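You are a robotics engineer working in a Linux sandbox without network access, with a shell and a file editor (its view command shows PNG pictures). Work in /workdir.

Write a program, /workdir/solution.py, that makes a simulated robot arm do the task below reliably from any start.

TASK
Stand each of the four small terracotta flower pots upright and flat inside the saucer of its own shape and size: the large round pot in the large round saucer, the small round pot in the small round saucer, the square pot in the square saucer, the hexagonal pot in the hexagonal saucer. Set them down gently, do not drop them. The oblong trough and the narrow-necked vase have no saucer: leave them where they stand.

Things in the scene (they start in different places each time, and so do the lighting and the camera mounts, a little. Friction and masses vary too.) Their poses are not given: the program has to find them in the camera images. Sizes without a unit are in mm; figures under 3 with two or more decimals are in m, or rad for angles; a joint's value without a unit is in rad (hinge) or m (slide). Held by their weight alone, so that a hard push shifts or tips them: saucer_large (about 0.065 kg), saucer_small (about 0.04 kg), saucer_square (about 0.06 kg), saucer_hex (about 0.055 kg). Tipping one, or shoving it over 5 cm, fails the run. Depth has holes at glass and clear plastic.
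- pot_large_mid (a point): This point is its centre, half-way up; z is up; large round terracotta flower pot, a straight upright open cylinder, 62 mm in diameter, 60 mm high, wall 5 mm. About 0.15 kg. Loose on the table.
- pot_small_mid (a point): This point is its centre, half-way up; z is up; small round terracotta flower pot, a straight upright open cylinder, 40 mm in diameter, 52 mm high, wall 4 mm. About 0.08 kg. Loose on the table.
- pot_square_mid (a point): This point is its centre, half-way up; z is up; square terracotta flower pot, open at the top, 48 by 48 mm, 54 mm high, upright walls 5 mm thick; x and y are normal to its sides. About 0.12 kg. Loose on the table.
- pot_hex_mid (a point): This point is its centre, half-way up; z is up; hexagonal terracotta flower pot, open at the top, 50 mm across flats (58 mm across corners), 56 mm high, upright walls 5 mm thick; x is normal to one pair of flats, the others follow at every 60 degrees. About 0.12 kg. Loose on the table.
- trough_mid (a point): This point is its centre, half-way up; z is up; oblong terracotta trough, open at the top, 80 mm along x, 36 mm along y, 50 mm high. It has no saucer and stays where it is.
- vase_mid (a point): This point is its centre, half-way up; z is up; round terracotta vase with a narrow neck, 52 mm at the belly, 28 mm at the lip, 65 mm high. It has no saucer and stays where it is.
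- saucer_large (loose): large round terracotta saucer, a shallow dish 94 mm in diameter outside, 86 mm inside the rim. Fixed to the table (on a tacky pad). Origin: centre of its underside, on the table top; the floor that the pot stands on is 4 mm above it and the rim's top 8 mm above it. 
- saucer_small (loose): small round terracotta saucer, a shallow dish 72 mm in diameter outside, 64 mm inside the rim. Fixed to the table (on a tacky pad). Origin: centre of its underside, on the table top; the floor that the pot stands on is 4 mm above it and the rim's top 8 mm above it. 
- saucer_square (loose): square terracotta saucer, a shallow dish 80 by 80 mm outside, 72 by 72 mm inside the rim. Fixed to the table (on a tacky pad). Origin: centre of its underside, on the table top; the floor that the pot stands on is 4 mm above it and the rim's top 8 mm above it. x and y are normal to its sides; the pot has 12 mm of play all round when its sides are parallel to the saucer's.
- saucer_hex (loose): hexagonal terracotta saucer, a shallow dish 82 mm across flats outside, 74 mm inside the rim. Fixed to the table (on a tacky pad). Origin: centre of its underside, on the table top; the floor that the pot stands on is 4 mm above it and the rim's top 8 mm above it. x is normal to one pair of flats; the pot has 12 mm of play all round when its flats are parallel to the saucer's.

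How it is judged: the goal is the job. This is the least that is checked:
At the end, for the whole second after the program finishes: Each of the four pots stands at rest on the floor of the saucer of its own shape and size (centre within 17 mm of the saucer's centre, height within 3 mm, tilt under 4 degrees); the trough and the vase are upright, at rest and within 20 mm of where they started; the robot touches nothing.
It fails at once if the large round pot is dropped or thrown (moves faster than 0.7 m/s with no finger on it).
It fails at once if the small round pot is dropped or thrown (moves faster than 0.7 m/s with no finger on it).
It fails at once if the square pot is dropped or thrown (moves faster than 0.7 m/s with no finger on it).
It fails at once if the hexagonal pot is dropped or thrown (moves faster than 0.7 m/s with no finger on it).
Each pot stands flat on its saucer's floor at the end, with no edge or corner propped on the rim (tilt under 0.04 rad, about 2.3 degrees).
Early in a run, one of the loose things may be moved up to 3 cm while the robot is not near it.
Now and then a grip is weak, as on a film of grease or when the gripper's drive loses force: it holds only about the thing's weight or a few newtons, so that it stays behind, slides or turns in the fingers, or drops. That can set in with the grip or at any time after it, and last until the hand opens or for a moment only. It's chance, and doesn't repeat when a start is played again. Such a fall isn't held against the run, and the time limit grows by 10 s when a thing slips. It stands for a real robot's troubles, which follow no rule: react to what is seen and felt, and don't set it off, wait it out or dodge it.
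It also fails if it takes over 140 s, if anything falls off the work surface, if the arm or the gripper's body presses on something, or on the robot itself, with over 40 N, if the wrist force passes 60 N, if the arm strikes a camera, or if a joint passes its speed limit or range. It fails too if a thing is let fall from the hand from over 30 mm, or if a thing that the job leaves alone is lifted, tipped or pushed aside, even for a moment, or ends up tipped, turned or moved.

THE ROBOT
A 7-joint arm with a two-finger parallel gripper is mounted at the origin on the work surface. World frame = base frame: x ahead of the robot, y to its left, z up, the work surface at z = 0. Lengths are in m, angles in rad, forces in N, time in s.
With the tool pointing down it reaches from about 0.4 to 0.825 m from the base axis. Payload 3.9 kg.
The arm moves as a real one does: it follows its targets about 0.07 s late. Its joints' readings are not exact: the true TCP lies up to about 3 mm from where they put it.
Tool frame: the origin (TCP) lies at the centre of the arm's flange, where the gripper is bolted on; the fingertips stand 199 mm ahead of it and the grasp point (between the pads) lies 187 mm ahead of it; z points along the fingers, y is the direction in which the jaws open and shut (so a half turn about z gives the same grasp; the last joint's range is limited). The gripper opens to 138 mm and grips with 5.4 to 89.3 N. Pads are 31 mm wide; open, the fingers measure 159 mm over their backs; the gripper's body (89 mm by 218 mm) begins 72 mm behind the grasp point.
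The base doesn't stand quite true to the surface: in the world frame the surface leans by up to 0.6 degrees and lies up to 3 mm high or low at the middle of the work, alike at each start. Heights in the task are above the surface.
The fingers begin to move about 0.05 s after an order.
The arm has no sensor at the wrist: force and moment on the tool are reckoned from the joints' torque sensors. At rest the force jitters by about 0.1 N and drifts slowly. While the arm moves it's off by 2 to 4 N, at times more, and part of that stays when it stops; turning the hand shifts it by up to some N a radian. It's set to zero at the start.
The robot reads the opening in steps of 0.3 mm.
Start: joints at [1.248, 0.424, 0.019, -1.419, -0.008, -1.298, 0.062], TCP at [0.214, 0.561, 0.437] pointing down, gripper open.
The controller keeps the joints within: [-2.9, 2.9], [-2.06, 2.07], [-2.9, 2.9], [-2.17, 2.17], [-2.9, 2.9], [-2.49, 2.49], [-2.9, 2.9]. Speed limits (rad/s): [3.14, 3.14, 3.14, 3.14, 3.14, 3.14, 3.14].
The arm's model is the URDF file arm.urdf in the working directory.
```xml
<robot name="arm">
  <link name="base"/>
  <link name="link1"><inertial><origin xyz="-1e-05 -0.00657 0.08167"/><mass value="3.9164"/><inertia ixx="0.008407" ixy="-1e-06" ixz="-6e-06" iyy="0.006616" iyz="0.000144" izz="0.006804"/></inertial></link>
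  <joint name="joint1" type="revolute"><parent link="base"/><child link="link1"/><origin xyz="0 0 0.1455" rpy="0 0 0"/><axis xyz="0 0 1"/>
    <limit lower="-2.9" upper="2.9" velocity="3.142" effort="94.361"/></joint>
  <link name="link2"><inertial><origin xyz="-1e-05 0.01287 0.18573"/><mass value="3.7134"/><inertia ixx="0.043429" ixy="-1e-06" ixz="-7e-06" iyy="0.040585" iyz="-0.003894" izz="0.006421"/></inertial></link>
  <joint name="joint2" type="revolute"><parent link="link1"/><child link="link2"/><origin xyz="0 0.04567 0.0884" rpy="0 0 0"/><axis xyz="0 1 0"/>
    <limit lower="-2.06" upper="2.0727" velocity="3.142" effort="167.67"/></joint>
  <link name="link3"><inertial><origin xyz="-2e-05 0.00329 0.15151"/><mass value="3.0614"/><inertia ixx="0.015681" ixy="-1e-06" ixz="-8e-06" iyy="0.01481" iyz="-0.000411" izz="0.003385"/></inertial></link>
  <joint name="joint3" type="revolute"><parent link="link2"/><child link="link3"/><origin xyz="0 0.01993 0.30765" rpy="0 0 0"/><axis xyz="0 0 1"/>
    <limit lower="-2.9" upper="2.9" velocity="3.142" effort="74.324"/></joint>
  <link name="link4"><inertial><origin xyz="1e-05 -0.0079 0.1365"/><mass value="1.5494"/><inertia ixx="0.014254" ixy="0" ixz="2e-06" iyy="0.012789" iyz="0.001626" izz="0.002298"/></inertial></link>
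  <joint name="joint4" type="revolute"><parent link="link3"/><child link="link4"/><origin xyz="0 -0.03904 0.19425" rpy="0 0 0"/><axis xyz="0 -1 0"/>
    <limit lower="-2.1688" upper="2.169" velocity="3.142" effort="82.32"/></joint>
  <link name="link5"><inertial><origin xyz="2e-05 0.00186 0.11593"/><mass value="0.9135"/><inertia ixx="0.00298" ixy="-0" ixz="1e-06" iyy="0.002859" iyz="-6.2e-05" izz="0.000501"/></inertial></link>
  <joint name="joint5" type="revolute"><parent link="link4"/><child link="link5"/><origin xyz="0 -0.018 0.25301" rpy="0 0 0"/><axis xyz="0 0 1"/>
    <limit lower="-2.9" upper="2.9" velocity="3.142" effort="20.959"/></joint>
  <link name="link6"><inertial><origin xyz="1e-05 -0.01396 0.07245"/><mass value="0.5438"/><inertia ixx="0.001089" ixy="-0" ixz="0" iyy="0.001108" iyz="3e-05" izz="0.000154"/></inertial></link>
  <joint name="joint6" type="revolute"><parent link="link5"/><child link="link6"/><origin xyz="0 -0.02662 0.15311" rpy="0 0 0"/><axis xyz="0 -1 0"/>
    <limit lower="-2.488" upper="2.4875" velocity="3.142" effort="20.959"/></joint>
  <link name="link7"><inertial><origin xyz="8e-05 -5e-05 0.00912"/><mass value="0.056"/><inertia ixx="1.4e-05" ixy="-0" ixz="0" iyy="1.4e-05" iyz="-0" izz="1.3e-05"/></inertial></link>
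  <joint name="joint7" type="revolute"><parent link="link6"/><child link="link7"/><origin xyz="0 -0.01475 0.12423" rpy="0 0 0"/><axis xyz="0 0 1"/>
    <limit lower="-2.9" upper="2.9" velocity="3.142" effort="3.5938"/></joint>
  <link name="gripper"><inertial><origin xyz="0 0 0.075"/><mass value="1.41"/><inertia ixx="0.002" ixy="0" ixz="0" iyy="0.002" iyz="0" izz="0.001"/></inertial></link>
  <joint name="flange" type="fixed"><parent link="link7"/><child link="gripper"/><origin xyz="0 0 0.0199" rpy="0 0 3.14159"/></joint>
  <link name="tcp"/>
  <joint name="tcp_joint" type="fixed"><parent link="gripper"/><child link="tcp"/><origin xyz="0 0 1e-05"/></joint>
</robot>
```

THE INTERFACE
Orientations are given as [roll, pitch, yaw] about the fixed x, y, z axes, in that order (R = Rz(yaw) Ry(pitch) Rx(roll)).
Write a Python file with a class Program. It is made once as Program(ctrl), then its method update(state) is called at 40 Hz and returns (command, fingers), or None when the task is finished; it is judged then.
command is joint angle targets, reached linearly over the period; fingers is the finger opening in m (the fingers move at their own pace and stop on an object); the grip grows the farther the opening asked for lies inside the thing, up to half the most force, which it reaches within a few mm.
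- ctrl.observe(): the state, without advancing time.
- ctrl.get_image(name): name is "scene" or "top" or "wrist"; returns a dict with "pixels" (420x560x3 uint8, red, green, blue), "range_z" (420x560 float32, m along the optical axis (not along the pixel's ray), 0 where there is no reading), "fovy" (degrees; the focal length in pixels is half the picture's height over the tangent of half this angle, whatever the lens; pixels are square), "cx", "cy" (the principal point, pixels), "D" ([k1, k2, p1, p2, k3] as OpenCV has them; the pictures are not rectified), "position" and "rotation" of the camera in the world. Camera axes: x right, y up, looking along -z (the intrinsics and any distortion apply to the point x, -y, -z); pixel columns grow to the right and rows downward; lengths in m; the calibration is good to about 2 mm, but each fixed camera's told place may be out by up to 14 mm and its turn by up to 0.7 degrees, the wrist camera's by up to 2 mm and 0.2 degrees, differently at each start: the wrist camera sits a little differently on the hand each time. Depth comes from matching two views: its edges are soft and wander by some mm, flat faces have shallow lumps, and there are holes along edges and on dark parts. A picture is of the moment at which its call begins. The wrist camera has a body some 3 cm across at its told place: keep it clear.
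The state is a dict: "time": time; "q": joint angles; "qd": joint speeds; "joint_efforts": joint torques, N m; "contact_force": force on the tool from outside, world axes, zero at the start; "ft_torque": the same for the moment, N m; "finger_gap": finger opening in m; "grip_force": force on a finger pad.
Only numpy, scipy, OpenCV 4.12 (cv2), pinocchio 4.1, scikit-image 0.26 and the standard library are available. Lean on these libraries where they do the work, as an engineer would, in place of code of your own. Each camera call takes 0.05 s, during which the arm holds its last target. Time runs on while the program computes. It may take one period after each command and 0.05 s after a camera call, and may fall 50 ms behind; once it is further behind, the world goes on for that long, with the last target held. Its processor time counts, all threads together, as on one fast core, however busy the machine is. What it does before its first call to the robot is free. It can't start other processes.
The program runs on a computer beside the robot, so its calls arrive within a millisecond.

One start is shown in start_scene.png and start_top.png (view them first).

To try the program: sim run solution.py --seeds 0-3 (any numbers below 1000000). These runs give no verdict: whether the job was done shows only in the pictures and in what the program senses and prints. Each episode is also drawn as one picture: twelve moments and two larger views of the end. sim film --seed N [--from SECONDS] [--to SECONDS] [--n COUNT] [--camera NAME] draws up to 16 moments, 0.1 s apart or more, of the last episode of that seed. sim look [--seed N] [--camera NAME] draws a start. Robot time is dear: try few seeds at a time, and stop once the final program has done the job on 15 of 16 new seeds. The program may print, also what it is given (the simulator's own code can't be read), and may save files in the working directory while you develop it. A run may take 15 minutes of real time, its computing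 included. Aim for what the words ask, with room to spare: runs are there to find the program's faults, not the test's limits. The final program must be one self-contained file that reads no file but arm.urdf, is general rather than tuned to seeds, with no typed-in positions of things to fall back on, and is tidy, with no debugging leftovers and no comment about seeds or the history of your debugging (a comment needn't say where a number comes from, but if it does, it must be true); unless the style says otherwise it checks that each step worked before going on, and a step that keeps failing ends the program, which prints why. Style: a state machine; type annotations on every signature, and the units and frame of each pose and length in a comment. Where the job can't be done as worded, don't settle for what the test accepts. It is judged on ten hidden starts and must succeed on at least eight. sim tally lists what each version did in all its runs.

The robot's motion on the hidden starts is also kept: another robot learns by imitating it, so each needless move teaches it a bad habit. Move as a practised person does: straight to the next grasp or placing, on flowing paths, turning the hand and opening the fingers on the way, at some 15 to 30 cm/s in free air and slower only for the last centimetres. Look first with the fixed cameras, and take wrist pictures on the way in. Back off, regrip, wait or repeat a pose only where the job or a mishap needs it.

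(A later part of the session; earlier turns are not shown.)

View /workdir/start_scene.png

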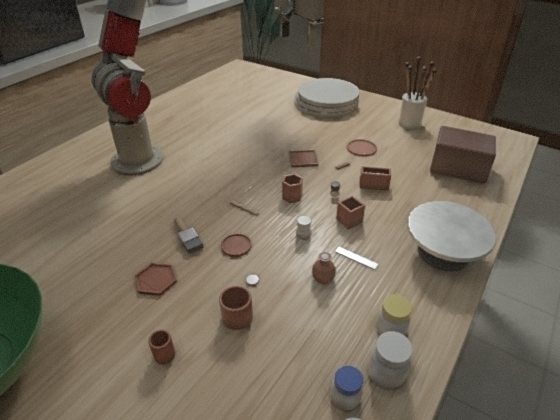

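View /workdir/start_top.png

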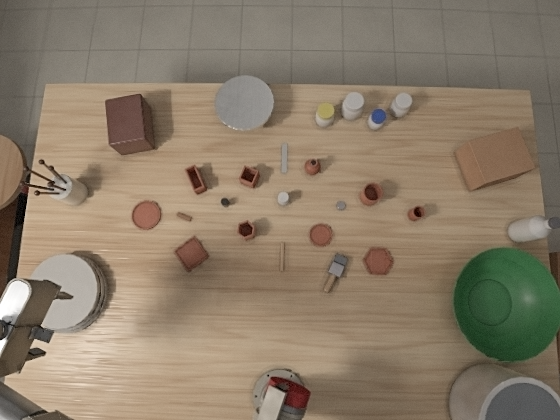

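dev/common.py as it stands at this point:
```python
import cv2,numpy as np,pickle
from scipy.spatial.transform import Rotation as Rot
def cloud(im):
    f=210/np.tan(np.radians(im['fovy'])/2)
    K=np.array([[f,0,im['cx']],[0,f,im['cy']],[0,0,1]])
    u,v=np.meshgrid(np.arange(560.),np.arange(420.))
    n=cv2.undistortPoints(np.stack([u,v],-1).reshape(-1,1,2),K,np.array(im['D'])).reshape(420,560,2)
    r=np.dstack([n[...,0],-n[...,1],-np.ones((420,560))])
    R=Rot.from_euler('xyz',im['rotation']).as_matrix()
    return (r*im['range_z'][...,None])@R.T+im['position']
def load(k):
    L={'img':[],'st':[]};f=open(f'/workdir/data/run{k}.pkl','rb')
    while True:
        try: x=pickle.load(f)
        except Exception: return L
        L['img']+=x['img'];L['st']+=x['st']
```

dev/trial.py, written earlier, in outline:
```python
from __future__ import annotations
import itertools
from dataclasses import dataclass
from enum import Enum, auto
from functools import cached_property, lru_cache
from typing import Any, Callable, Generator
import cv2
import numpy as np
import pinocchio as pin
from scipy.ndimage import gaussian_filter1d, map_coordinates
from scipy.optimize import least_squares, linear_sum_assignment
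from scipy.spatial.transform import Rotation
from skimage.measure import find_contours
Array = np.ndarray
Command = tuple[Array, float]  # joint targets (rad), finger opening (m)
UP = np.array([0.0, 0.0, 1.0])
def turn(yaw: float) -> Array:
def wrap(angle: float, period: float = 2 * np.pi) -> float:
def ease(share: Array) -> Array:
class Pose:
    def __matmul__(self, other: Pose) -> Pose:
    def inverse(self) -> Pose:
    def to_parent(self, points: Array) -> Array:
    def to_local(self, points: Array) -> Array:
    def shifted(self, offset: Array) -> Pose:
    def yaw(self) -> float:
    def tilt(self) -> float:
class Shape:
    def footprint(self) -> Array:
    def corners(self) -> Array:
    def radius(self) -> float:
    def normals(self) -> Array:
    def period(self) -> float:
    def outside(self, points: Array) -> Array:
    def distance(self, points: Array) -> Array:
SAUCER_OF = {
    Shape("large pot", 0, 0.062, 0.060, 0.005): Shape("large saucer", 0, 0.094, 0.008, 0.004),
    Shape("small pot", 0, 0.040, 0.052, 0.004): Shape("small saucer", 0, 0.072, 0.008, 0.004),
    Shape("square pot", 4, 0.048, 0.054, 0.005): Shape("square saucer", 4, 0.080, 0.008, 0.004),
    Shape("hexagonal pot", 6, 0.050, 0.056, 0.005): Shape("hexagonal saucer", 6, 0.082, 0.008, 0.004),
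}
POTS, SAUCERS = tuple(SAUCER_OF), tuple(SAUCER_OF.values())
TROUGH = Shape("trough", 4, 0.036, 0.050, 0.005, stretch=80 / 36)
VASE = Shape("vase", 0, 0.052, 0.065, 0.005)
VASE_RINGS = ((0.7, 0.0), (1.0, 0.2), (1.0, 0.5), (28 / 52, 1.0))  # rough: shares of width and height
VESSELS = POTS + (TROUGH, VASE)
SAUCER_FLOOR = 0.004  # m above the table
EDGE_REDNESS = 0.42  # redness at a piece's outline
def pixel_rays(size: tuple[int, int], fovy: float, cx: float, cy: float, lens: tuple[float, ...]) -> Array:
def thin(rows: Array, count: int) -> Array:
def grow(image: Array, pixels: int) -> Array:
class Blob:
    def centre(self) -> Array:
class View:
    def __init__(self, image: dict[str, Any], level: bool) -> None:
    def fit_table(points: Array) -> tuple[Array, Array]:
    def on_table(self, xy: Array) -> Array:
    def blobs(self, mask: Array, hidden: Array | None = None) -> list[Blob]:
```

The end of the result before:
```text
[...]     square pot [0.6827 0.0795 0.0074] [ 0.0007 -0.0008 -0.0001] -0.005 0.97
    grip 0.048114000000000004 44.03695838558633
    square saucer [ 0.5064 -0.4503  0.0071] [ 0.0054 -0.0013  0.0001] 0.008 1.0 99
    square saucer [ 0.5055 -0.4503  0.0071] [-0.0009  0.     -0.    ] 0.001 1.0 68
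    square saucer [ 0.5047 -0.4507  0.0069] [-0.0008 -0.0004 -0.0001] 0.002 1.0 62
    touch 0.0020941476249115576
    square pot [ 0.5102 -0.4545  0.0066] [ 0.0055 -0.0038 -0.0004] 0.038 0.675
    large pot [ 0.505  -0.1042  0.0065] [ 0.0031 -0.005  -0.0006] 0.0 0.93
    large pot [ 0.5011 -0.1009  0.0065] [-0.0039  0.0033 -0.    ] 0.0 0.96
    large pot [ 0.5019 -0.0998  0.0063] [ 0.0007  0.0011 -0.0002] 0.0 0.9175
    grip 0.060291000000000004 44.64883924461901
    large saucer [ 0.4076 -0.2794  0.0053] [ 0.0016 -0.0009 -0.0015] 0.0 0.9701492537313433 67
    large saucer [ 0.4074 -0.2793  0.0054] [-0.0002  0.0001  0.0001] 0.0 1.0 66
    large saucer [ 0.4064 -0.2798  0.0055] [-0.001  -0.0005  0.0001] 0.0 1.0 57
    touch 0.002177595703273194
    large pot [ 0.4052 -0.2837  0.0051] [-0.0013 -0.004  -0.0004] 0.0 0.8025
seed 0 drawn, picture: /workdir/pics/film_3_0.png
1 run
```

```bash
cd /workdir/dev; cat > sheet.py <<'E'
from common import *
import sys
L=load(int(sys.argv[1]))
W=[(i,s,im) for i,(n,s,im) in enumerate(L['img'])]
if len(sys.argv)>2: W=[W[int(a)] for a in sys.argv[2:]]
else: W=W[2:]
c=6 if len(W)>12 else 3; w=1800//c if c==6 else 560
o=[]
for i,s,im in W:
    p=cv2.resize(im['pixels'][...,::-1],(w,w*3//4));cv2.putText(p,f"{i} t={s['time']:.2f}",(5,w*3//4-8),0,.6,(255,255,255),1);o.append(p)
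while len(o)%c:o.append(o[0]*0)
cv2.imwrite('a.png',np.vstack([np.hstack(o[i:i+c]) for i in range(0,len(o),c)]))
E
cat > plot.py <<'E'
from common import *
import sys,os
os.chdir('..');sys.path.insert(0,'dev')
from trial import Arm
A=Arm();L=load(int(sys.argv[1]));S=[x for x in L['st'] if x[1] is not None]
t=np.array([x[0]['time'] for x in S]);P=np.array([A.hand(x[0]['q']).p for x in S]);C=np.array([A.hand(x[1][0]).p for x in S])
F=np.array([x[0]['contact_force'] for x in S])
rows=[('z',np.c_[P[:,2],C[:,2]]),('speed',np.linalg.norm(np.gradient(P,t,axis=0),axis=1)[:,None]),('F',F),('gap',np.array([[x[0]['finger_gap'],x[1][1]] for x in S])),('grip',np.array([[x[0]['grip_force']] for x in S])),('err',np.clip(P-C,-.004,.004)),('q',np.array([x[0]['q'] for x in S])),('cpu',np.array([[min(x[2],.15)] for x in S]))]
o=[]
for n,y in rows:
    H=240 if n=='F' else 140;im=np.full((H,1800,3),255,'u1');lo,hi=y.min(),y.max()+1e-9
    for s in range(int(t[-1])+1): x=int(s/t[-1]*1799);cv2.line(im,(x,0),(x,H),(225,)*3);cv2.putText(im,str(s),(x,H-3),0,.35,(0,0,0))
    for k in range(y.shape[1]): cv2.polylines(im,[np.c_[t/t[-1]*1799,(H-5)-(y[:,k]-lo)/(hi-lo)*(H-10)].astype('i4')],False,[(0,0,255),(0,160,0),(255,0,0),(0,0,0),(200,200,0),(200,0,200),(0,150,255)][k])
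    cv2.putText(im,f'{n} {lo:.3f}..{hi:.3f}',(5,15),0,.5,(0,0,0));o.append(im)
cv2.imwrite('dev/b.png',np.vstack(o))
E
python3 sheet.py 0; python3 plot.py 0
```

View /workdir/dev/a.png

View /workdir/dev/b.png

View /workdir/pics/film_3_0.png

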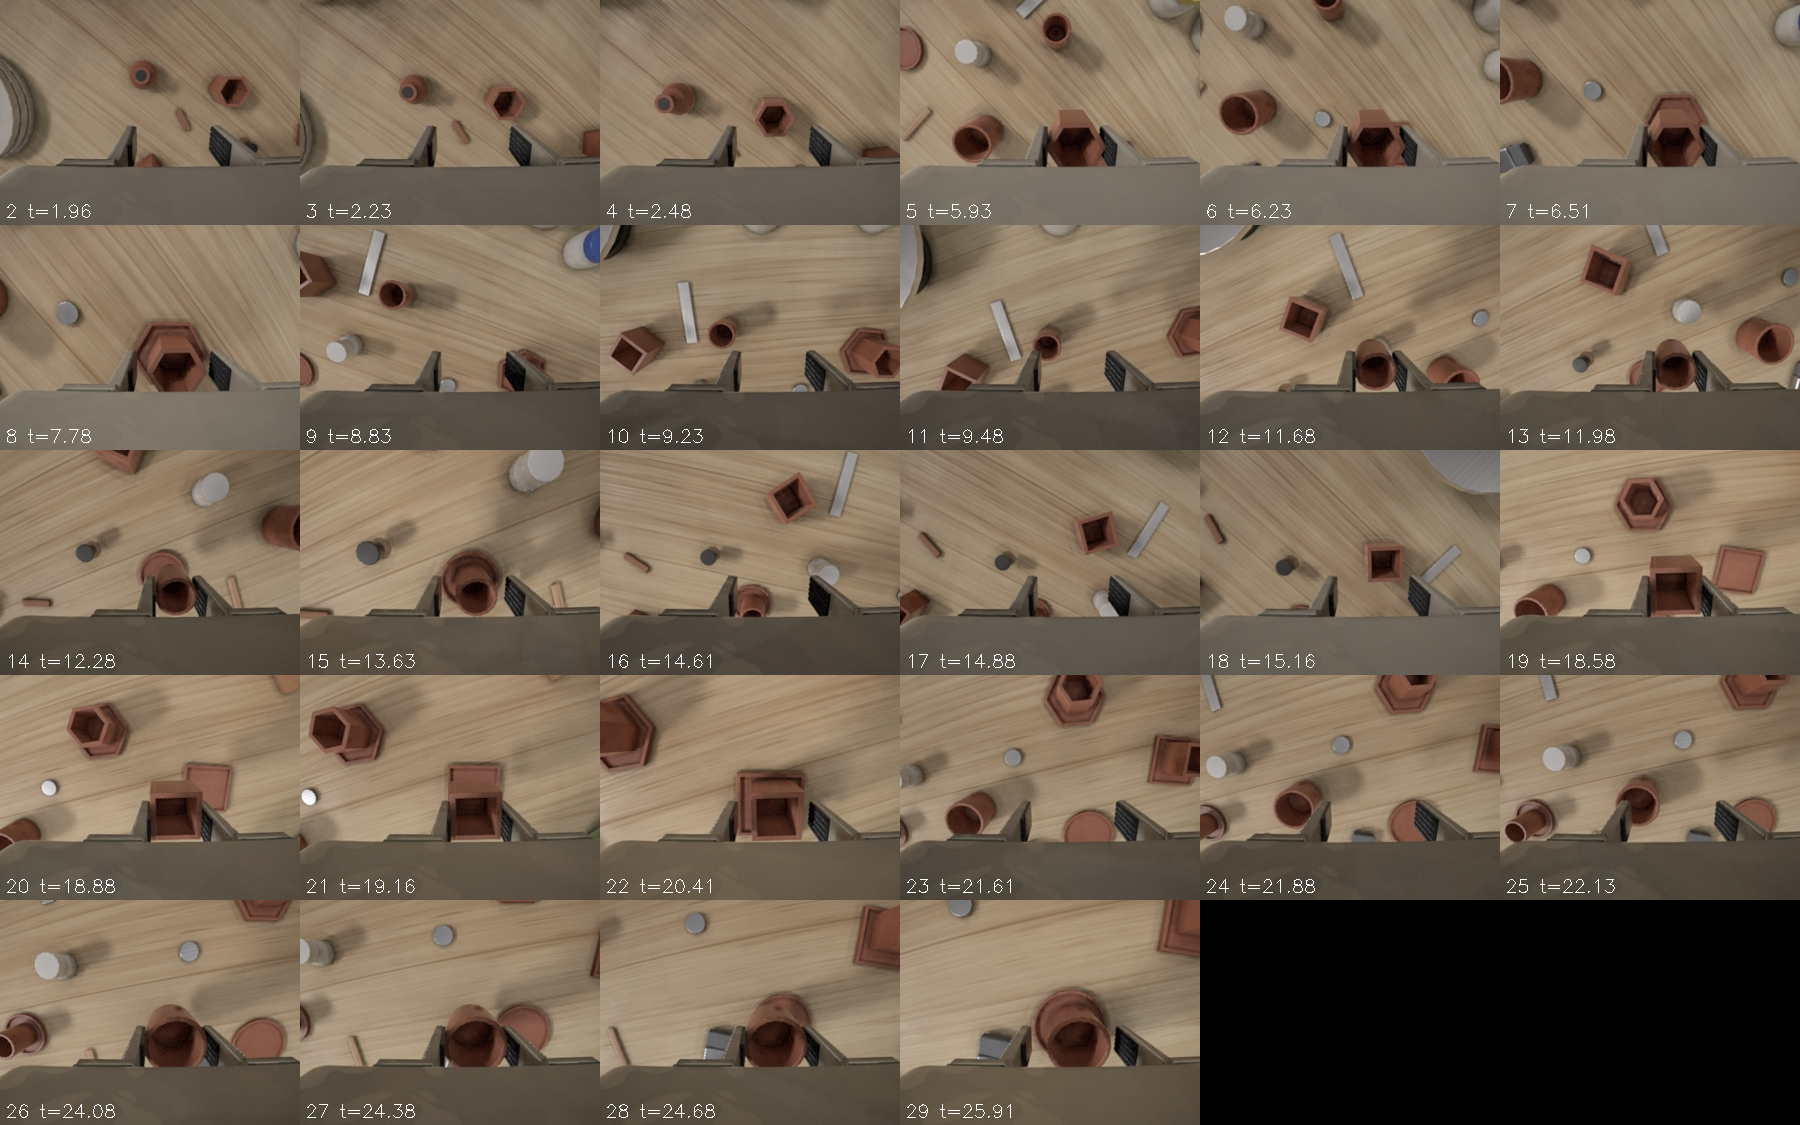

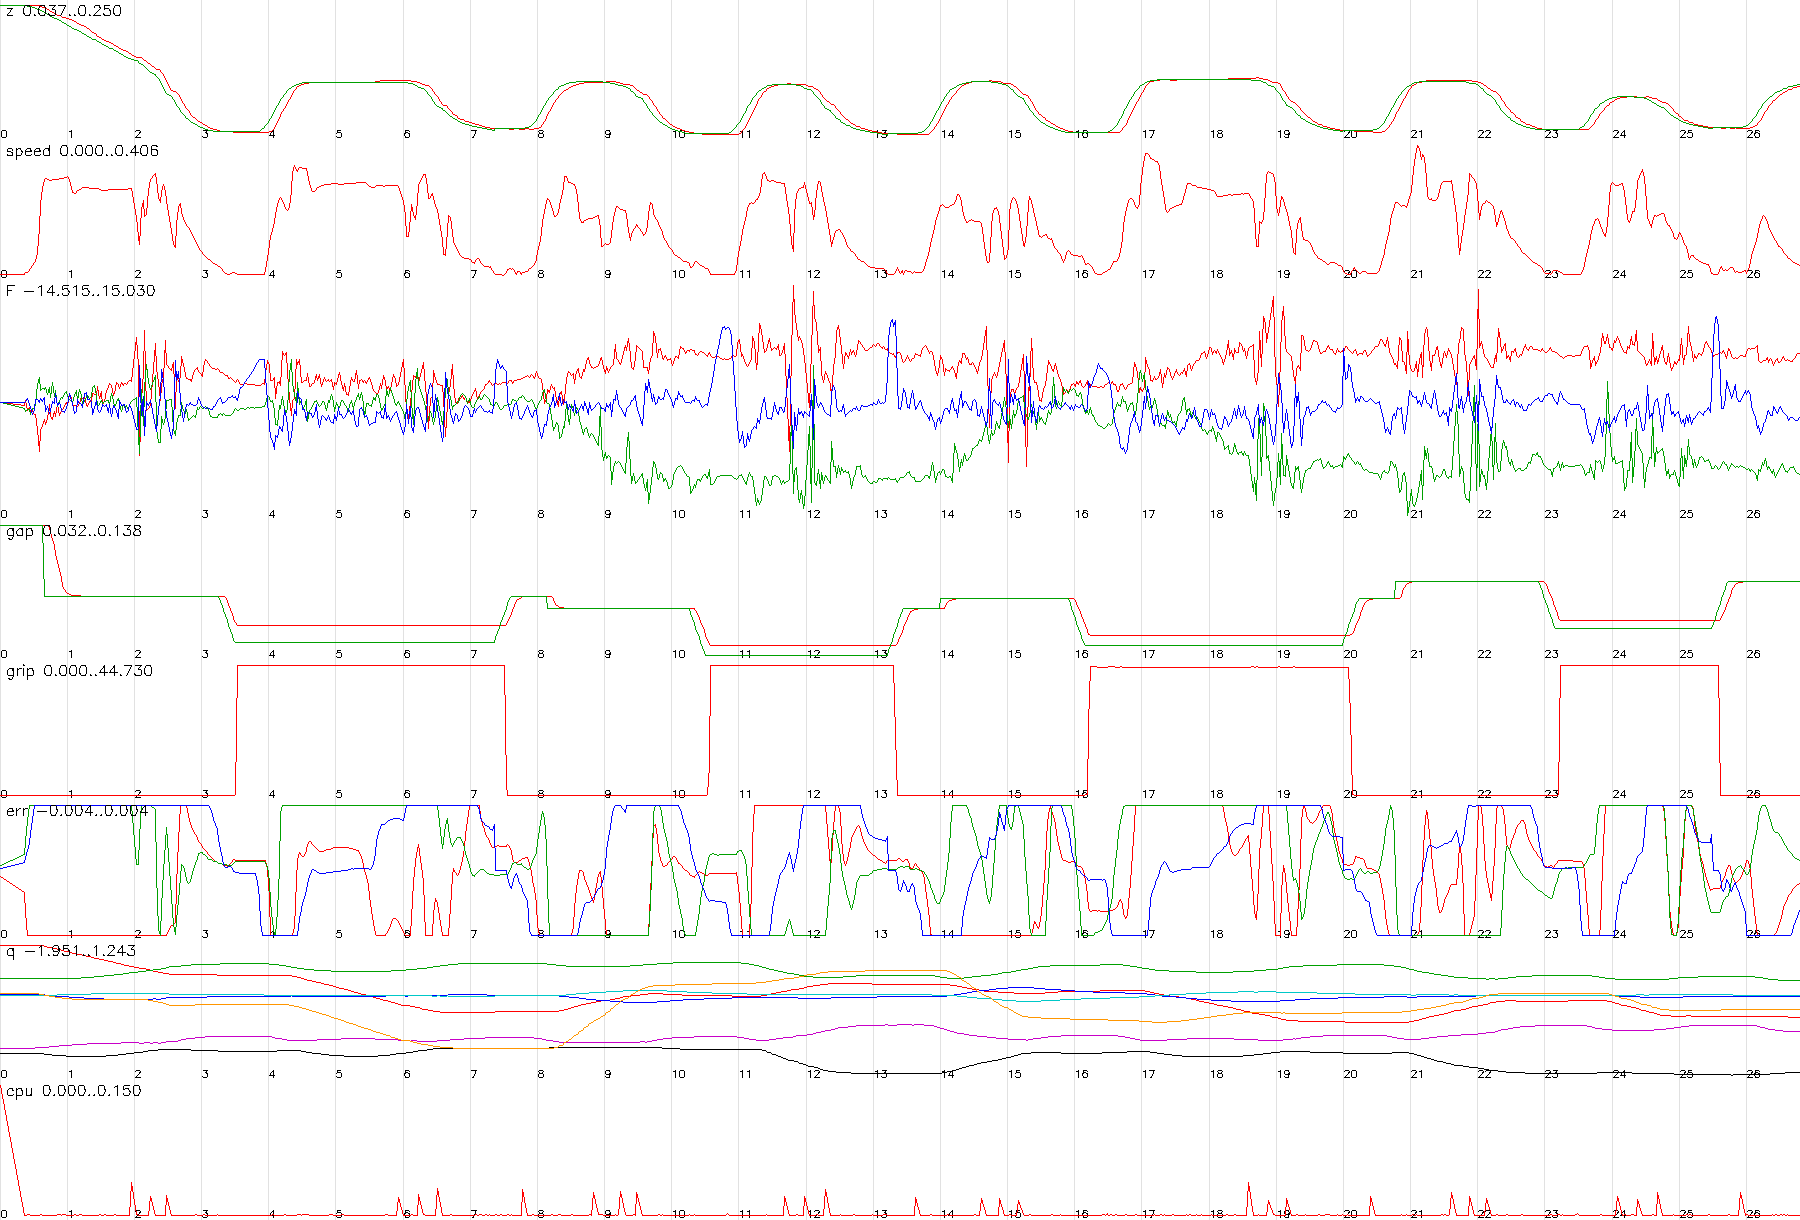

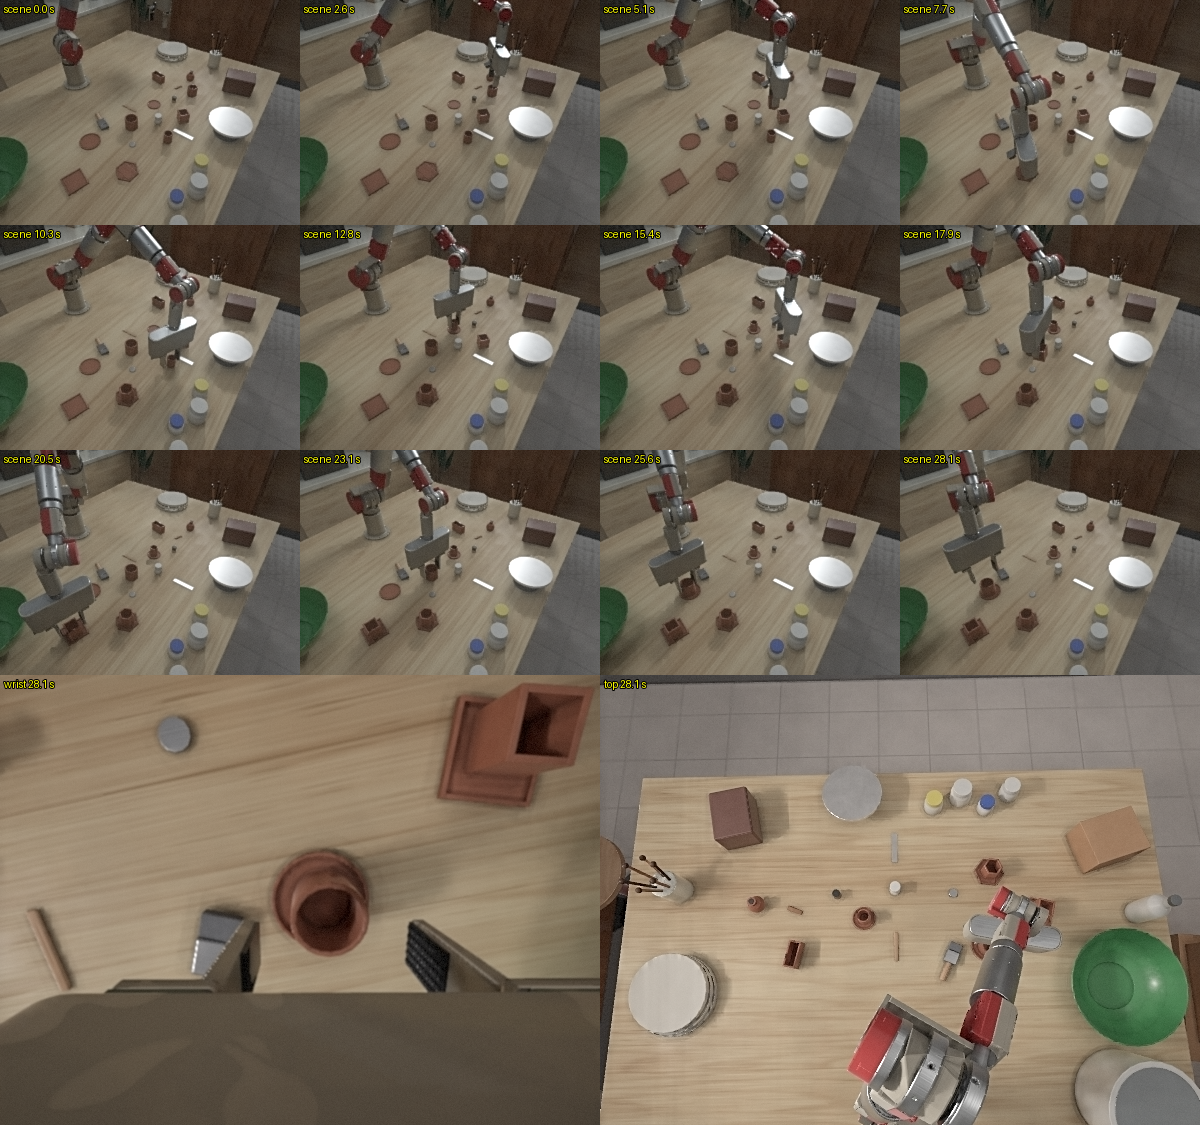

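```bash
cd /workdir; cat > dev/t2.py <<'E'
from common import *
from trial import *
np.set_printoptions(precision=4,suppress=True,linewidth=200)
L=load(0);A=Arm()
for pot,ids in ((POTS[3],(5,6,7,8)),(POTS[1],(12,13,14,15)),(POTS[2],(19,20,21,22)),(POTS[0],(26,27,28,29))):
  for i in ids:
    n,st,im=L['img'][i];v=View(im,False);h=A.hand(st['q'])
    P=h.to_local(v.points[v.clay&(v.height>.014)&(v.depth>0)]);P=P[np.linalg.norm(P,axis=1)<.06]
    s=Pose(UP*(pot.height-.02),DOWN)
    p,sh=fit_surface(pot,thin(P,400),s,[0,1,2,3,4,5])
    p2,sh2=fit_surface(pot,thin(P,400),s,[0,1,2])
    print(pot.name,i,p.p-s.p,pin.log3(p.R@DOWN),sh,'|',p2.p-s.p,sh2,'cam',h.to_local(v.camera.p))
  sa=SAUCER_OF[pot];raised=((v.height > 0.016) & (v.depth > 0)).view(np.uint8)
  B=[b for b in v.blobs(v.clay & (grow(raised, 2) == 0), grow(raised, 7) > 0) if np.linalg.norm(b.centre-h.p[:2])<.07]
  o=np.vstack([b.outline for b in B]);q,e=v.fit_outline(sa,o,h.p[:2]);print('   saucer',q.p,h.to_local(q.p),len(o),e.mean(),e.std())
S=L['st'];t=np.array([x[0]['time'] for x in S[:-1]]);P=np.array([A.hand(x[0]['q']).p for x in S[:-1]]);C=np.array([A.hand(x[1][0]).p for x in S[:-1]])
for i in np.flatnonzero((t>15.8)&(t<17.5)|(t>19.7)&(t<20.3)): print('%.3f'%t[i],'%.3f %.3f'%(np.linalg.norm(C[i]-C[i-1])*40,np.linalg.norm(P[i]-P[i-1])*40),P[i]-C[i-1],'%.4f'%P[i,2],S[i][0]['contact_force'].round(1),'%.4f %.4f %.1f'%(S[i][1][1],S[i][0]['finger_gap'],S[i][0]['grip_force']))
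E
python3 dev/t2.py
```

```text
hexagonal pot 5 [-0.0008  0.0019  0.    ] [-0.0061 -0.0112 -0.0039] 0.9475 | [-0.0004  0.0017  0.    ] 0.9475 cam [ 0.0687 -0.0195 -0.1682]
hexagonal pot 6 [-0.0006  0.0021  0.0002] [-0.0112 -0.0094 -0.0127] 0.9525 | [-0.0003  0.0016  0.0002] 0.9575 cam [ 0.0687 -0.0195 -0.1682]
hexagonal pot 7 [-0.0007  0.0017 -0.0002] [-0.0016 -0.0094 -0.017 ] 0.935 | [-0.0004  0.0017 -0.0002] 0.935 cam [ 0.0687 -0.0195 -0.1682]
hexagonal pot 8 [-0.0006  0.0029 -0.0002] [-0.0159 -0.0082  0.0033] 0.8975 | [-0.0003  0.0024 -0.    ] 0.9 cam [ 0.0687 -0.0195 -0.1682]
   saucer [ 0.6415 -0.3051  0.0075] [-0.0009 -0.0001  0.0396] 45 8.475666837360677e-05 0.00036434039777576724
small pot 12 [ 0.0015  0.0015 -0.0033] [-0.0182  0.0245 -1.8133] 0.97 | [ 0.0007  0.0016 -0.0026] 0.9625 cam [ 0.0687 -0.0195 -0.1682]
small pot 13 [ 0.0018  0.0008 -0.0043] [0.0453 0.0164 1.1732] 0.9625 | [ 0.0008  0.0017 -0.0037] 0.955 cam [ 0.0687 -0.0195 -0.1682]
small pot 14 [ 0.0009  0.0017 -0.0016] [0.0003 0.0058 2.3847] 0.95 | [ 0.0008  0.0016 -0.0015] 0.9475 cam [ 0.0687 -0.0195 -0.1682]
small pot 15 [ 0.0012  0.0018 -0.0121] [-0.02    0.0131 -0.361 ] 0.9375 | [ 0.001   0.0014 -0.0023] 0.9325 cam [ 0.0687 -0.0195 -0.1682]
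   saucer [0.4983 0.098  0.0049] [-0.0009 -0.0001  0.0332] 53 -0.00039224752038838877 0.0006681454387407504
square pot 19 [ 0.0115  0.0007 -0.0005] [ 0.0103  0.0297 -0.0332] 0.915 | [ 0.0106  0.0012 -0.0001] 0.9075 cam [ 0.0687 -0.0195 -0.1683]
square pot 20 [ 0.0116  0.0017 -0.0005] [-0.0063  0.0352 -0.0275] 0.92 | [ 0.0104  0.0015 -0.0002] 0.9075 cam [ 0.0687 -0.0195 -0.1682]
square pot 21 [ 0.0115  0.0013 -0.0003] [-0.0083  0.0307 -0.0349] 0.9225 | [ 0.0104  0.0011 -0.0001] 0.9125 cam [ 0.0687 -0.0195 -0.1683]
square pot 22 [ 0.012   0.0015 -0.002 ] [-0.0059  0.033  -0.0294] 0.8775 | [ 0.0108  0.0013 -0.0018] 0.8625 cam [ 0.0687 -0.0195 -0.1682]
   saucer [ 0.5047 -0.4507  0.0065] [-0.0001 -0.0002  0.036 ] 48 -0.00019008688637476307 0.0003882891145431279
large pot 26 [-0.0003  0.0013  0.0003] [ 0.0179  0.0007 -2.2384] 0.9625 | [0.0001 0.0015 0.0002] 0.9625 cam [ 0.0687 -0.0195 -0.1682]
large pot 27 [-0.0005  0.0016  0.0002] [-0.013  -0.0125  1.4956] 0.97 | [0.0001 0.0015 0.0001] 0.97 cam [ 0.0687 -0.0195 -0.1683]
large pot 28 [-0.0002  0.0017  0.0003] [-0.0077 -0.0034  0.2923] 0.965 | [-0.      0.0015  0.0003] 0.965 cam [ 0.0687 -0.0195 -0.1682]
large pot 29 [ 0.0033 -0.0012 -0.0009] [ 0.0166  0.0482 -2.3866] 0.865 | [0.004  0.0011 0.0001] 0.865 cam [ 0.0687 -0.0195 -0.1682]
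   saucer [ 0.4061 -0.2808  0.0051] [0.0006 0.0013 0.0436] 58 -0.00034641856182261233 0.0005816100273687207
15.808 0.028 0.061 [0.0008 0.0109 0.0032] 0.0475 [ 2.4 -0.6 -0.7] 0.0780 0.0781 0.0
15.833 0.026 0.052 [0.0006 0.0116 0.0028] 0.0464 [ 1.   1.8 -0.4] 0.0780 0.0781 0.0
15.858 0.024 0.043 [0.0006 0.0111 0.0026] 0.0455 [ 1.2  1.4 -0.1] 0.0780 0.0781 0.0
15.883 0.021 0.065 [0.0005 0.0097 0.0023] 0.0446 [ 1.6  1.5 -0.3] 0.0780 0.0781 0.0
15.908 0.016 0.079 [0.0005 0.0079 0.0021] 0.0439 [ 1.2  1.1 -0.6] 0.0780 0.0781 0.0
15.933 0.000 0.075 [0.0005 0.0061 0.0018] 0.0432 [ 1.9  1.6 -1. ] 0.0740 0.0781 0.0
15.958 0.000 0.066 [0.0005 0.0046 0.0012] 0.0426 [ 2.2  1.4 -0.5] 0.0700 0.0781 0.0
15.983 0.000 0.063 [0.0005 0.0031 0.0007] 0.0421 [ 2.4  1.8 -1. ] 0.0660 0.0781 0.0
16.008 0.000 0.062 [0.0004 0.0016 0.0003] 0.0417 [ 2.1  1.4 -0.3] 0.0620 0.0766 0.0
16.033 0.000 0.062 [0.0003 0.0001 0.0001] 0.0415 [ 2.7  0.8 -0.6] 0.0580 0.0740 0.0
16.058 0.000 0.059 [ 0.0002 -0.0014 -0.    ] 0.0414 [ 2.2  0.7 -0.8] 0.0540 0.0710 0.0
16.083 0.000 0.059 [ 0.0002 -0.0029 -0.0001] 0.0413 [ 2.7  1.2 -0.6] 0.0500 0.0674 0.0
16.108 0.000 0.058 [ 0.0001 -0.0043 -0.0002] 0.0412 [ 2.1  0.9 -0.4] 0.0460 0.0639 0.0
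16.133 0.000 0.062 [-0.     -0.0058 -0.0003] 0.0410 [ 1.9 -0.7 -0.5] 0.0420 0.0600 0.0
16.158 0.000 0.043 [-0.0007 -0.0067 -0.0004] 0.0410 [ 2.1 -1.5 -1.2] 0.0400 0.0561 0.1
16.183 0.000 0.034 [-0.0015 -0.0067 -0.0005] 0.0409 [ 2.8 -1.1 -0.8] 0.0400 0.0523 0.1
16.208 0.000 0.044 [-0.0024 -0.0061 -0.0006] 0.0408 [ 1.6 -1.6  2.6] 0.0400 0.0484 24.6
16.233 0.000 0.034 [-0.0025 -0.0052 -0.0006] 0.0408 [ 2.2 -0.7  1.9] 0.0400 0.0481 44.0
16.258 0.000 0.029 [-0.0025 -0.0045 -0.0006] 0.0408 [ 2.  -1.7  2.4] 0.0400 0.0481 44.0
16.283 0.000 0.019 [-0.0025 -0.004  -0.0006] 0.0408 [ 2.  -1.7  3. ] 0.0400 0.0481 44.1
16.308 0.000 0.007 [-0.0025 -0.0038 -0.0006] 0.0408 [ 1.9 -2.6  3.6] 0.0400 0.0481 44.0
16.333 0.000 0.001 [-0.0025 -0.0038 -0.0006] 0.0408 [ 1.8 -2.7  4.4] 0.0400 0.0481 44.0
16.358 0.000 0.001 [-0.0025 -0.0038 -0.0006] 0.0408 [ 1.9 -3.   5. ] 0.0400 0.0481 44.0
16.383 0.000 0.002 [-0.0025 -0.0037 -0.0006] 0.0408 [ 1.9 -3.2  4.3] 0.0400 0.0481 44.0
16.408 0.000 0.004 [-0.0025 -0.0036 -0.0006] 0.0408 [ 1.9 -3.3  4.3] 0.0400 0.0481 44.0
16.433 0.000 0.004 [-0.0025 -0.0035 -0.0006] 0.0408 [ 1.9 -3.4  4.1] 0.0400 0.0481 44.0
16.458 0.000 0.009 [-0.0025 -0.0033 -0.0006] 0.0408 [ 2.2 -3.3  3.7] 0.0400 0.0481 44.0
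16.483 0.020 0.011 [-0.0025 -0.003  -0.0006] 0.0408 [ 2.4 -3.   3.4] 0.0400 0.0481 44.0
16.508 0.040 0.015 [-0.0025 -0.0026 -0.0011] 0.0408 [ 2.6 -2.8  3. ] 0.0400 0.0481 44.0
16.533 0.060 0.017 [-0.0025 -0.0022 -0.0021] 0.0408 [ 2.3 -3.   2.1] 0.0400 0.0481 44.1
16.558 0.080 0.025 [-0.0025 -0.0016 -0.0036] 0.0408 [ 2.6 -2.7 -0. ] 0.0400 0.0481 44.0
16.583 0.100 0.040 [-0.0024 -0.0006 -0.0055] 0.0409 [ 2.2 -1.6 -1.6] 0.0400 0.0481 44.0
16.608 0.120 0.042 [-0.0023  0.0004 -0.0079] 0.0410 [ 2.2 -0.9 -3. ] 0.0400 0.0481 44.0
16.633 0.140 0.045 [-0.0022  0.0015 -0.0105] 0.0414 [ 1.3 -0.1 -3.7] 0.0400 0.0481 44.0
16.658 0.160 0.046 [-0.0021  0.0023 -0.0132] 0.0422 [ 1.3 -0.4 -3.9] 0.0400 0.0481 44.0
16.683 0.180 0.059 [-0.0018  0.003  -0.0159] 0.0435 [ 2.3 -0.6 -5.8] 0.0400 0.0481 44.0
16.708 0.200 0.092 [-0.0021  0.0035 -0.0182] 0.0457 [ 2.3  0.7 -6.1] 0.0400 0.0481 44.0
16.733 0.220 0.135 [-0.0027  0.0038 -0.0199] 0.0490 [ 2.1  0.1 -5.8] 0.0400 0.0481 44.0
16.758 0.239 0.176 [-0.0032  0.004  -0.021 ] 0.0534 [ 1.6  0.1 -6.6] 0.0400 0.0481 44.0
16.783 0.225 0.206 [-0.0032  0.0047 -0.0218] 0.0585 [ 1.9 -1.2 -6. ] 0.0400 0.0481 44.0
16.808 0.222 0.226 [-0.0027  0.006  -0.0216] 0.0642 [ 2.3 -0.8 -4.7] 0.0400 0.0481 44.0
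16.833 0.223 0.238 [-0.0016  0.0079 -0.0209] 0.0701 [ 2.3 -0.3 -2.8] 0.0400 0.0481 44.0
16.858 0.230 0.239 [-0.0001  0.0105 -0.0198] 0.0760 [ 2.5 -0.1 -2.4] 0.0400 0.0481 44.0
16.883 0.244 0.235 [ 0.0014  0.0136 -0.0186] 0.0819 [ 5.  -1.5 -1.2] 0.0400 0.0481 44.0
16.908 0.262 0.221 [ 0.0024  0.0172 -0.0174] 0.0874 [ 4.8 -1.6 -2.5] 0.0400 0.0481 44.0
16.933 0.277 0.210 [ 0.0028  0.0216 -0.0164] 0.0925 [ 3.6  0.3 -2.7] 0.0400 0.0481 44.0
16.958 0.276 0.206 [ 0.0032  0.0258 -0.0153] 0.0972 [ 1.2  3.7 -3.9] 0.0400 0.0481 44.0
16.983 0.275 0.246 [ 0.0038  0.028  -0.0136] 0.1019 [ 1.9  4.  -3.6] 0.0400 0.0481 44.0
17.008 0.274 0.304 [ 0.0051  0.0284 -0.0111] 0.1070 [ 1.3  2.7 -1.6] 0.0400 0.0481 44.0
17.033 0.273 0.351 [ 0.0072  0.0273 -0.0083] 0.1119 [1.9 3.6 0.7] 0.0400 0.0481 44.0
17.058 0.272 0.377 [ 0.0094  0.0253 -0.0056] 0.1163 [ 5.7  2.  -0.8] 0.0400 0.0481 44.0
17.083 0.271 0.384 [ 0.0105  0.0227 -0.0033] 0.1200 [4.5 0.4 2. ] 0.0400 0.0481 44.0
17.108 0.270 0.378 [ 0.0104  0.0203 -0.0019] 0.1226 [ 4.2 -0.9  1. ] 0.0400 0.0481 44.0
17.133 0.269 0.368 [ 0.0096  0.0181 -0.0011] 0.1243 [ 2.7 -0.6  0.2] 0.0400 0.0481 44.0
17.158 0.268 0.362 [ 0.0087  0.0159 -0.0008] 0.1254 [ 2.6 -0.7 -1.9] 0.0400 0.0481 44.0
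17.183 0.267 0.356 [ 0.0079  0.0139 -0.0007] 0.1260 [ 3.2  0.4 -3. ] 0.0400 0.0481 44.0
17.208 0.266 0.356 [ 0.007   0.0119 -0.0005] 0.1266 [ 2.9  0.1 -1.8] 0.0400 0.0481 44.0
17.233 0.265 0.354 [ 0.0061  0.0098 -0.0004] 0.1270 [ 3.  -1.3 -1.6] 0.0400 0.0481 44.0
17.258 0.264 0.355 [ 0.0055  0.0077 -0.0001] 0.1274 [ 3.3 -3.1 -3.1] 0.0400 0.0481 44.0
17.283 0.263 0.330 [0.005  0.0061 0.0001] 0.1277 [ 4.2 -2.6 -2.4] 0.0400 0.0481 44.0
17.308 0.262 0.289 [0.0046 0.0056 0.0004] 0.1279 [ 1.9 -3.1 -1.4] 0.0400 0.0481 44.0
17.333 0.261 0.251 [0.0043 0.006  0.0005] 0.1281 [ 3.7 -3.  -2.3] 0.0400 0.0481 44.0
17.358 0.260 0.222 [0.0042 0.0071 0.0005] 0.1280 [ 3.2 -3.4 -2. ] 0.0400 0.0481 44.0
17.383 0.259 0.192 [0.0042 0.0089 0.0003] 0.1278 [ 4.5 -1.1 -2.4] 0.0400 0.0481 44.0
17.408 0.258 0.198 [0.0044 0.0105 0.0001] 0.1276 [ 4.2 -2.  -2.5] 0.0400 0.0481 44.0
17.433 0.258 0.205 [ 0.0045  0.0119 -0.0001] 0.1275 [ 3.6 -1.6 -2.5] 0.0400 0.0481 44.0
17.458 0.257 0.209 [ 0.0047  0.0131 -0.0001] 0.1274 [ 3.  -2.7 -2.8] 0.0400 0.0481 44.0
17.483 0.256 0.213 [ 0.0048  0.0142 -0.0001] 0.1274 [ 3.5 -2.5 -3. ] 0.0400 0.0481 44.0
19.708 0.027 0.044 [0.004  0.003  0.0026] 0.0520 [ 6.5 -8.5 -0. ] 0.0400 0.0481 44.0
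19.733 0.024 0.038 [0.0042 0.0032 0.0024] 0.0511 [ 6.5 -8.2  0.1] 0.0400 0.0481 44.0
19.758 0.022 0.037 [0.0044 0.0035 0.0021] 0.0502 [ 6.9 -7.8 -0.4] 0.0400 0.0481 44.0
19.783 0.020 0.031 [0.0043 0.0035 0.0019] 0.0495 [ 7.3 -7.7 -0.3] 0.0400 0.0481 44.0
19.808 0.020 0.036 [0.0039 0.0032 0.0017] 0.0487 [ 6.8 -8.3 -0.7] 0.0400 0.0481 44.0
19.833 0.020 0.040 [0.0033 0.0026 0.0016] 0.0481 [ 6.7 -8.2 -1.1] 0.0400 0.0481 44.0
19.858 0.020 0.041 [0.0027 0.002  0.0015] 0.0476 [ 6.3 -8.5 -1.2] 0.0400 0.0481 44.0
19.883 0.020 0.037 [0.0021 0.0015 0.0016] 0.0471 [ 6.1 -8.2 -1.3] 0.0400 0.0481 44.0
19.908 0.020 0.032 [0.0017 0.001  0.0016] 0.0466 [ 6.9 -8.2 -0.7] 0.0400 0.0481 44.0
19.933 0.020 0.032 [0.0013 0.0006 0.0015] 0.0461 [ 6.5 -8.1 -0.8] 0.0400 0.0481 44.0
19.958 0.020 0.030 [0.0009 0.0002 0.0015] 0.0456 [ 6.4 -8.1 -0.7] 0.0400 0.0481 44.0
19.983 0.020 0.028 [ 0.0006 -0.0001  0.0015] 0.0450 [ 6.6 -8.4 -0.3] 0.0400 0.0481 44.0
20.008 0.062 0.022 [ 0.0003 -0.0003  0.0016] 0.0446 [ 6.4 -7.   6.8] 0.0440 0.0481 44.0
20.033 0.000 0.008 [ 0.0003 -0.0005  0.    ] 0.0446 [ 7.1 -7.4  2.9] 0.0480 0.0481 44.0
20.058 0.000 0.002 [ 0.0003 -0.0006  0.    ] 0.0446 [ 7.  -6.7  3.1] 0.0520 0.0481 44.0
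20.083 0.000 0.001 [ 0.0003 -0.0006  0.    ] 0.0446 [ 6.7 -6.7  4.8] 0.0560 0.0481 44.0
20.108 0.000 0.001 [ 0.0003 -0.0005  0.    ] 0.0446 [ 6.5 -7.2  4.4] 0.0600 0.0484 27.5
20.133 0.000 0.006 [ 0.0004 -0.0006 -0.0001] 0.0445 [ 6.2 -7.5  1.9] 0.0640 0.0496 0.0
20.158 0.000 0.021 [ 0.0005 -0.0005 -0.0006] 0.0440 [ 6.6 -7.8  1.1] 0.0680 0.0520 0.0
20.183 0.000 0.025 [ 0.0008 -0.0005 -0.0011] 0.0435 [ 6.7 -8.  -0.1] 0.0720 0.0552 0.0
20.208 0.000 0.013 [ 0.0008 -0.0002 -0.0013] 0.0433 [ 6.  -7.6  0.6] 0.0760 0.0585 0.0
20.233 0.000 0.009 [ 0.0008  0.     -0.0013] 0.0433 [ 6.2 -8.   0.1] 0.0780 0.0621 0.0
20.258 0.000 0.003 [ 0.0007  0.0001 -0.0013] 0.0433 [ 6.2 -7.9  0.8] 0.0780 0.0659 0.0
20.283 0.000 0.009 [ 0.0007 -0.0001 -0.0014] 0.0432 [ 6.  -8.6  0.6] 0.0780 0.0698 0.0
```

```bash
cd /workdir; cat > dev/jt.py <<'E'
from common import *
from trial import *
import sys
L=load(int(sys.argv[1]));A=Arm();S=L['st'][:-1]
t=np.array([x[0]['time'] for x in L['st']]);Q=np.array([x[0]['q'] for x in S]);U=np.array([x[1][0] for x in S]);E=np.array([x[0]['joint_efforts'] for x in S])
tt=np.c_[t[1:]-.025+1e-6,t[1:]].ravel();UU=np.stack([np.vstack([U[:1],U[:-1]]),U],1).reshape(-1,7);t=t[:-1]
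D=np.stack([np.interp(t-.07,tt,u) for u in UU.T],1)
P=np.array([A.hand(q).p-A.hand(d).p for q,d in zip(Q,D)])
V=np.gradient(D,t,axis=0)
rows=[(f'j{j+1} err(red) vel/50(green)',np.c_[Q[:,j]-D[:,j],V[:,j]/50,0*t]) for j in range(7)]+[('cart',P),('tau1',E[:,:1])]
o=[]
for n,y in rows:
    H=250 if n[:2] in('j1','ca') else 120;im=np.full((H,1800,3),255,'u1');lo,hi=y.min(),y.max()+1e-9
    for s in range(int(t[-1])+1): x=int(s/t[-1]*1799);cv2.line(im,(x,0),(x,H),(225,)*3);cv2.putText(im,str(s),(x,H-3),0,.35,(0,0,0))
    for k in range(y.shape[1]): cv2.polylines(im,[np.c_[t/t[-1]*1799,(H-5)-(y[:,k]-lo)/(hi-lo)*(H-10)].astype('i4')],False,[(0,0,255),(0,160,0),(255,0,0)][k])
    cv2.putText(im,f'{n} {lo:.3f}..{hi:.3f}',(5,15),0,.5,(0,0,0));o.append(im)
cv2.imwrite('dev/b.png',np.vstack(o))
E
python3 dev/jt.py 0
```

View /workdir/dev/b.png

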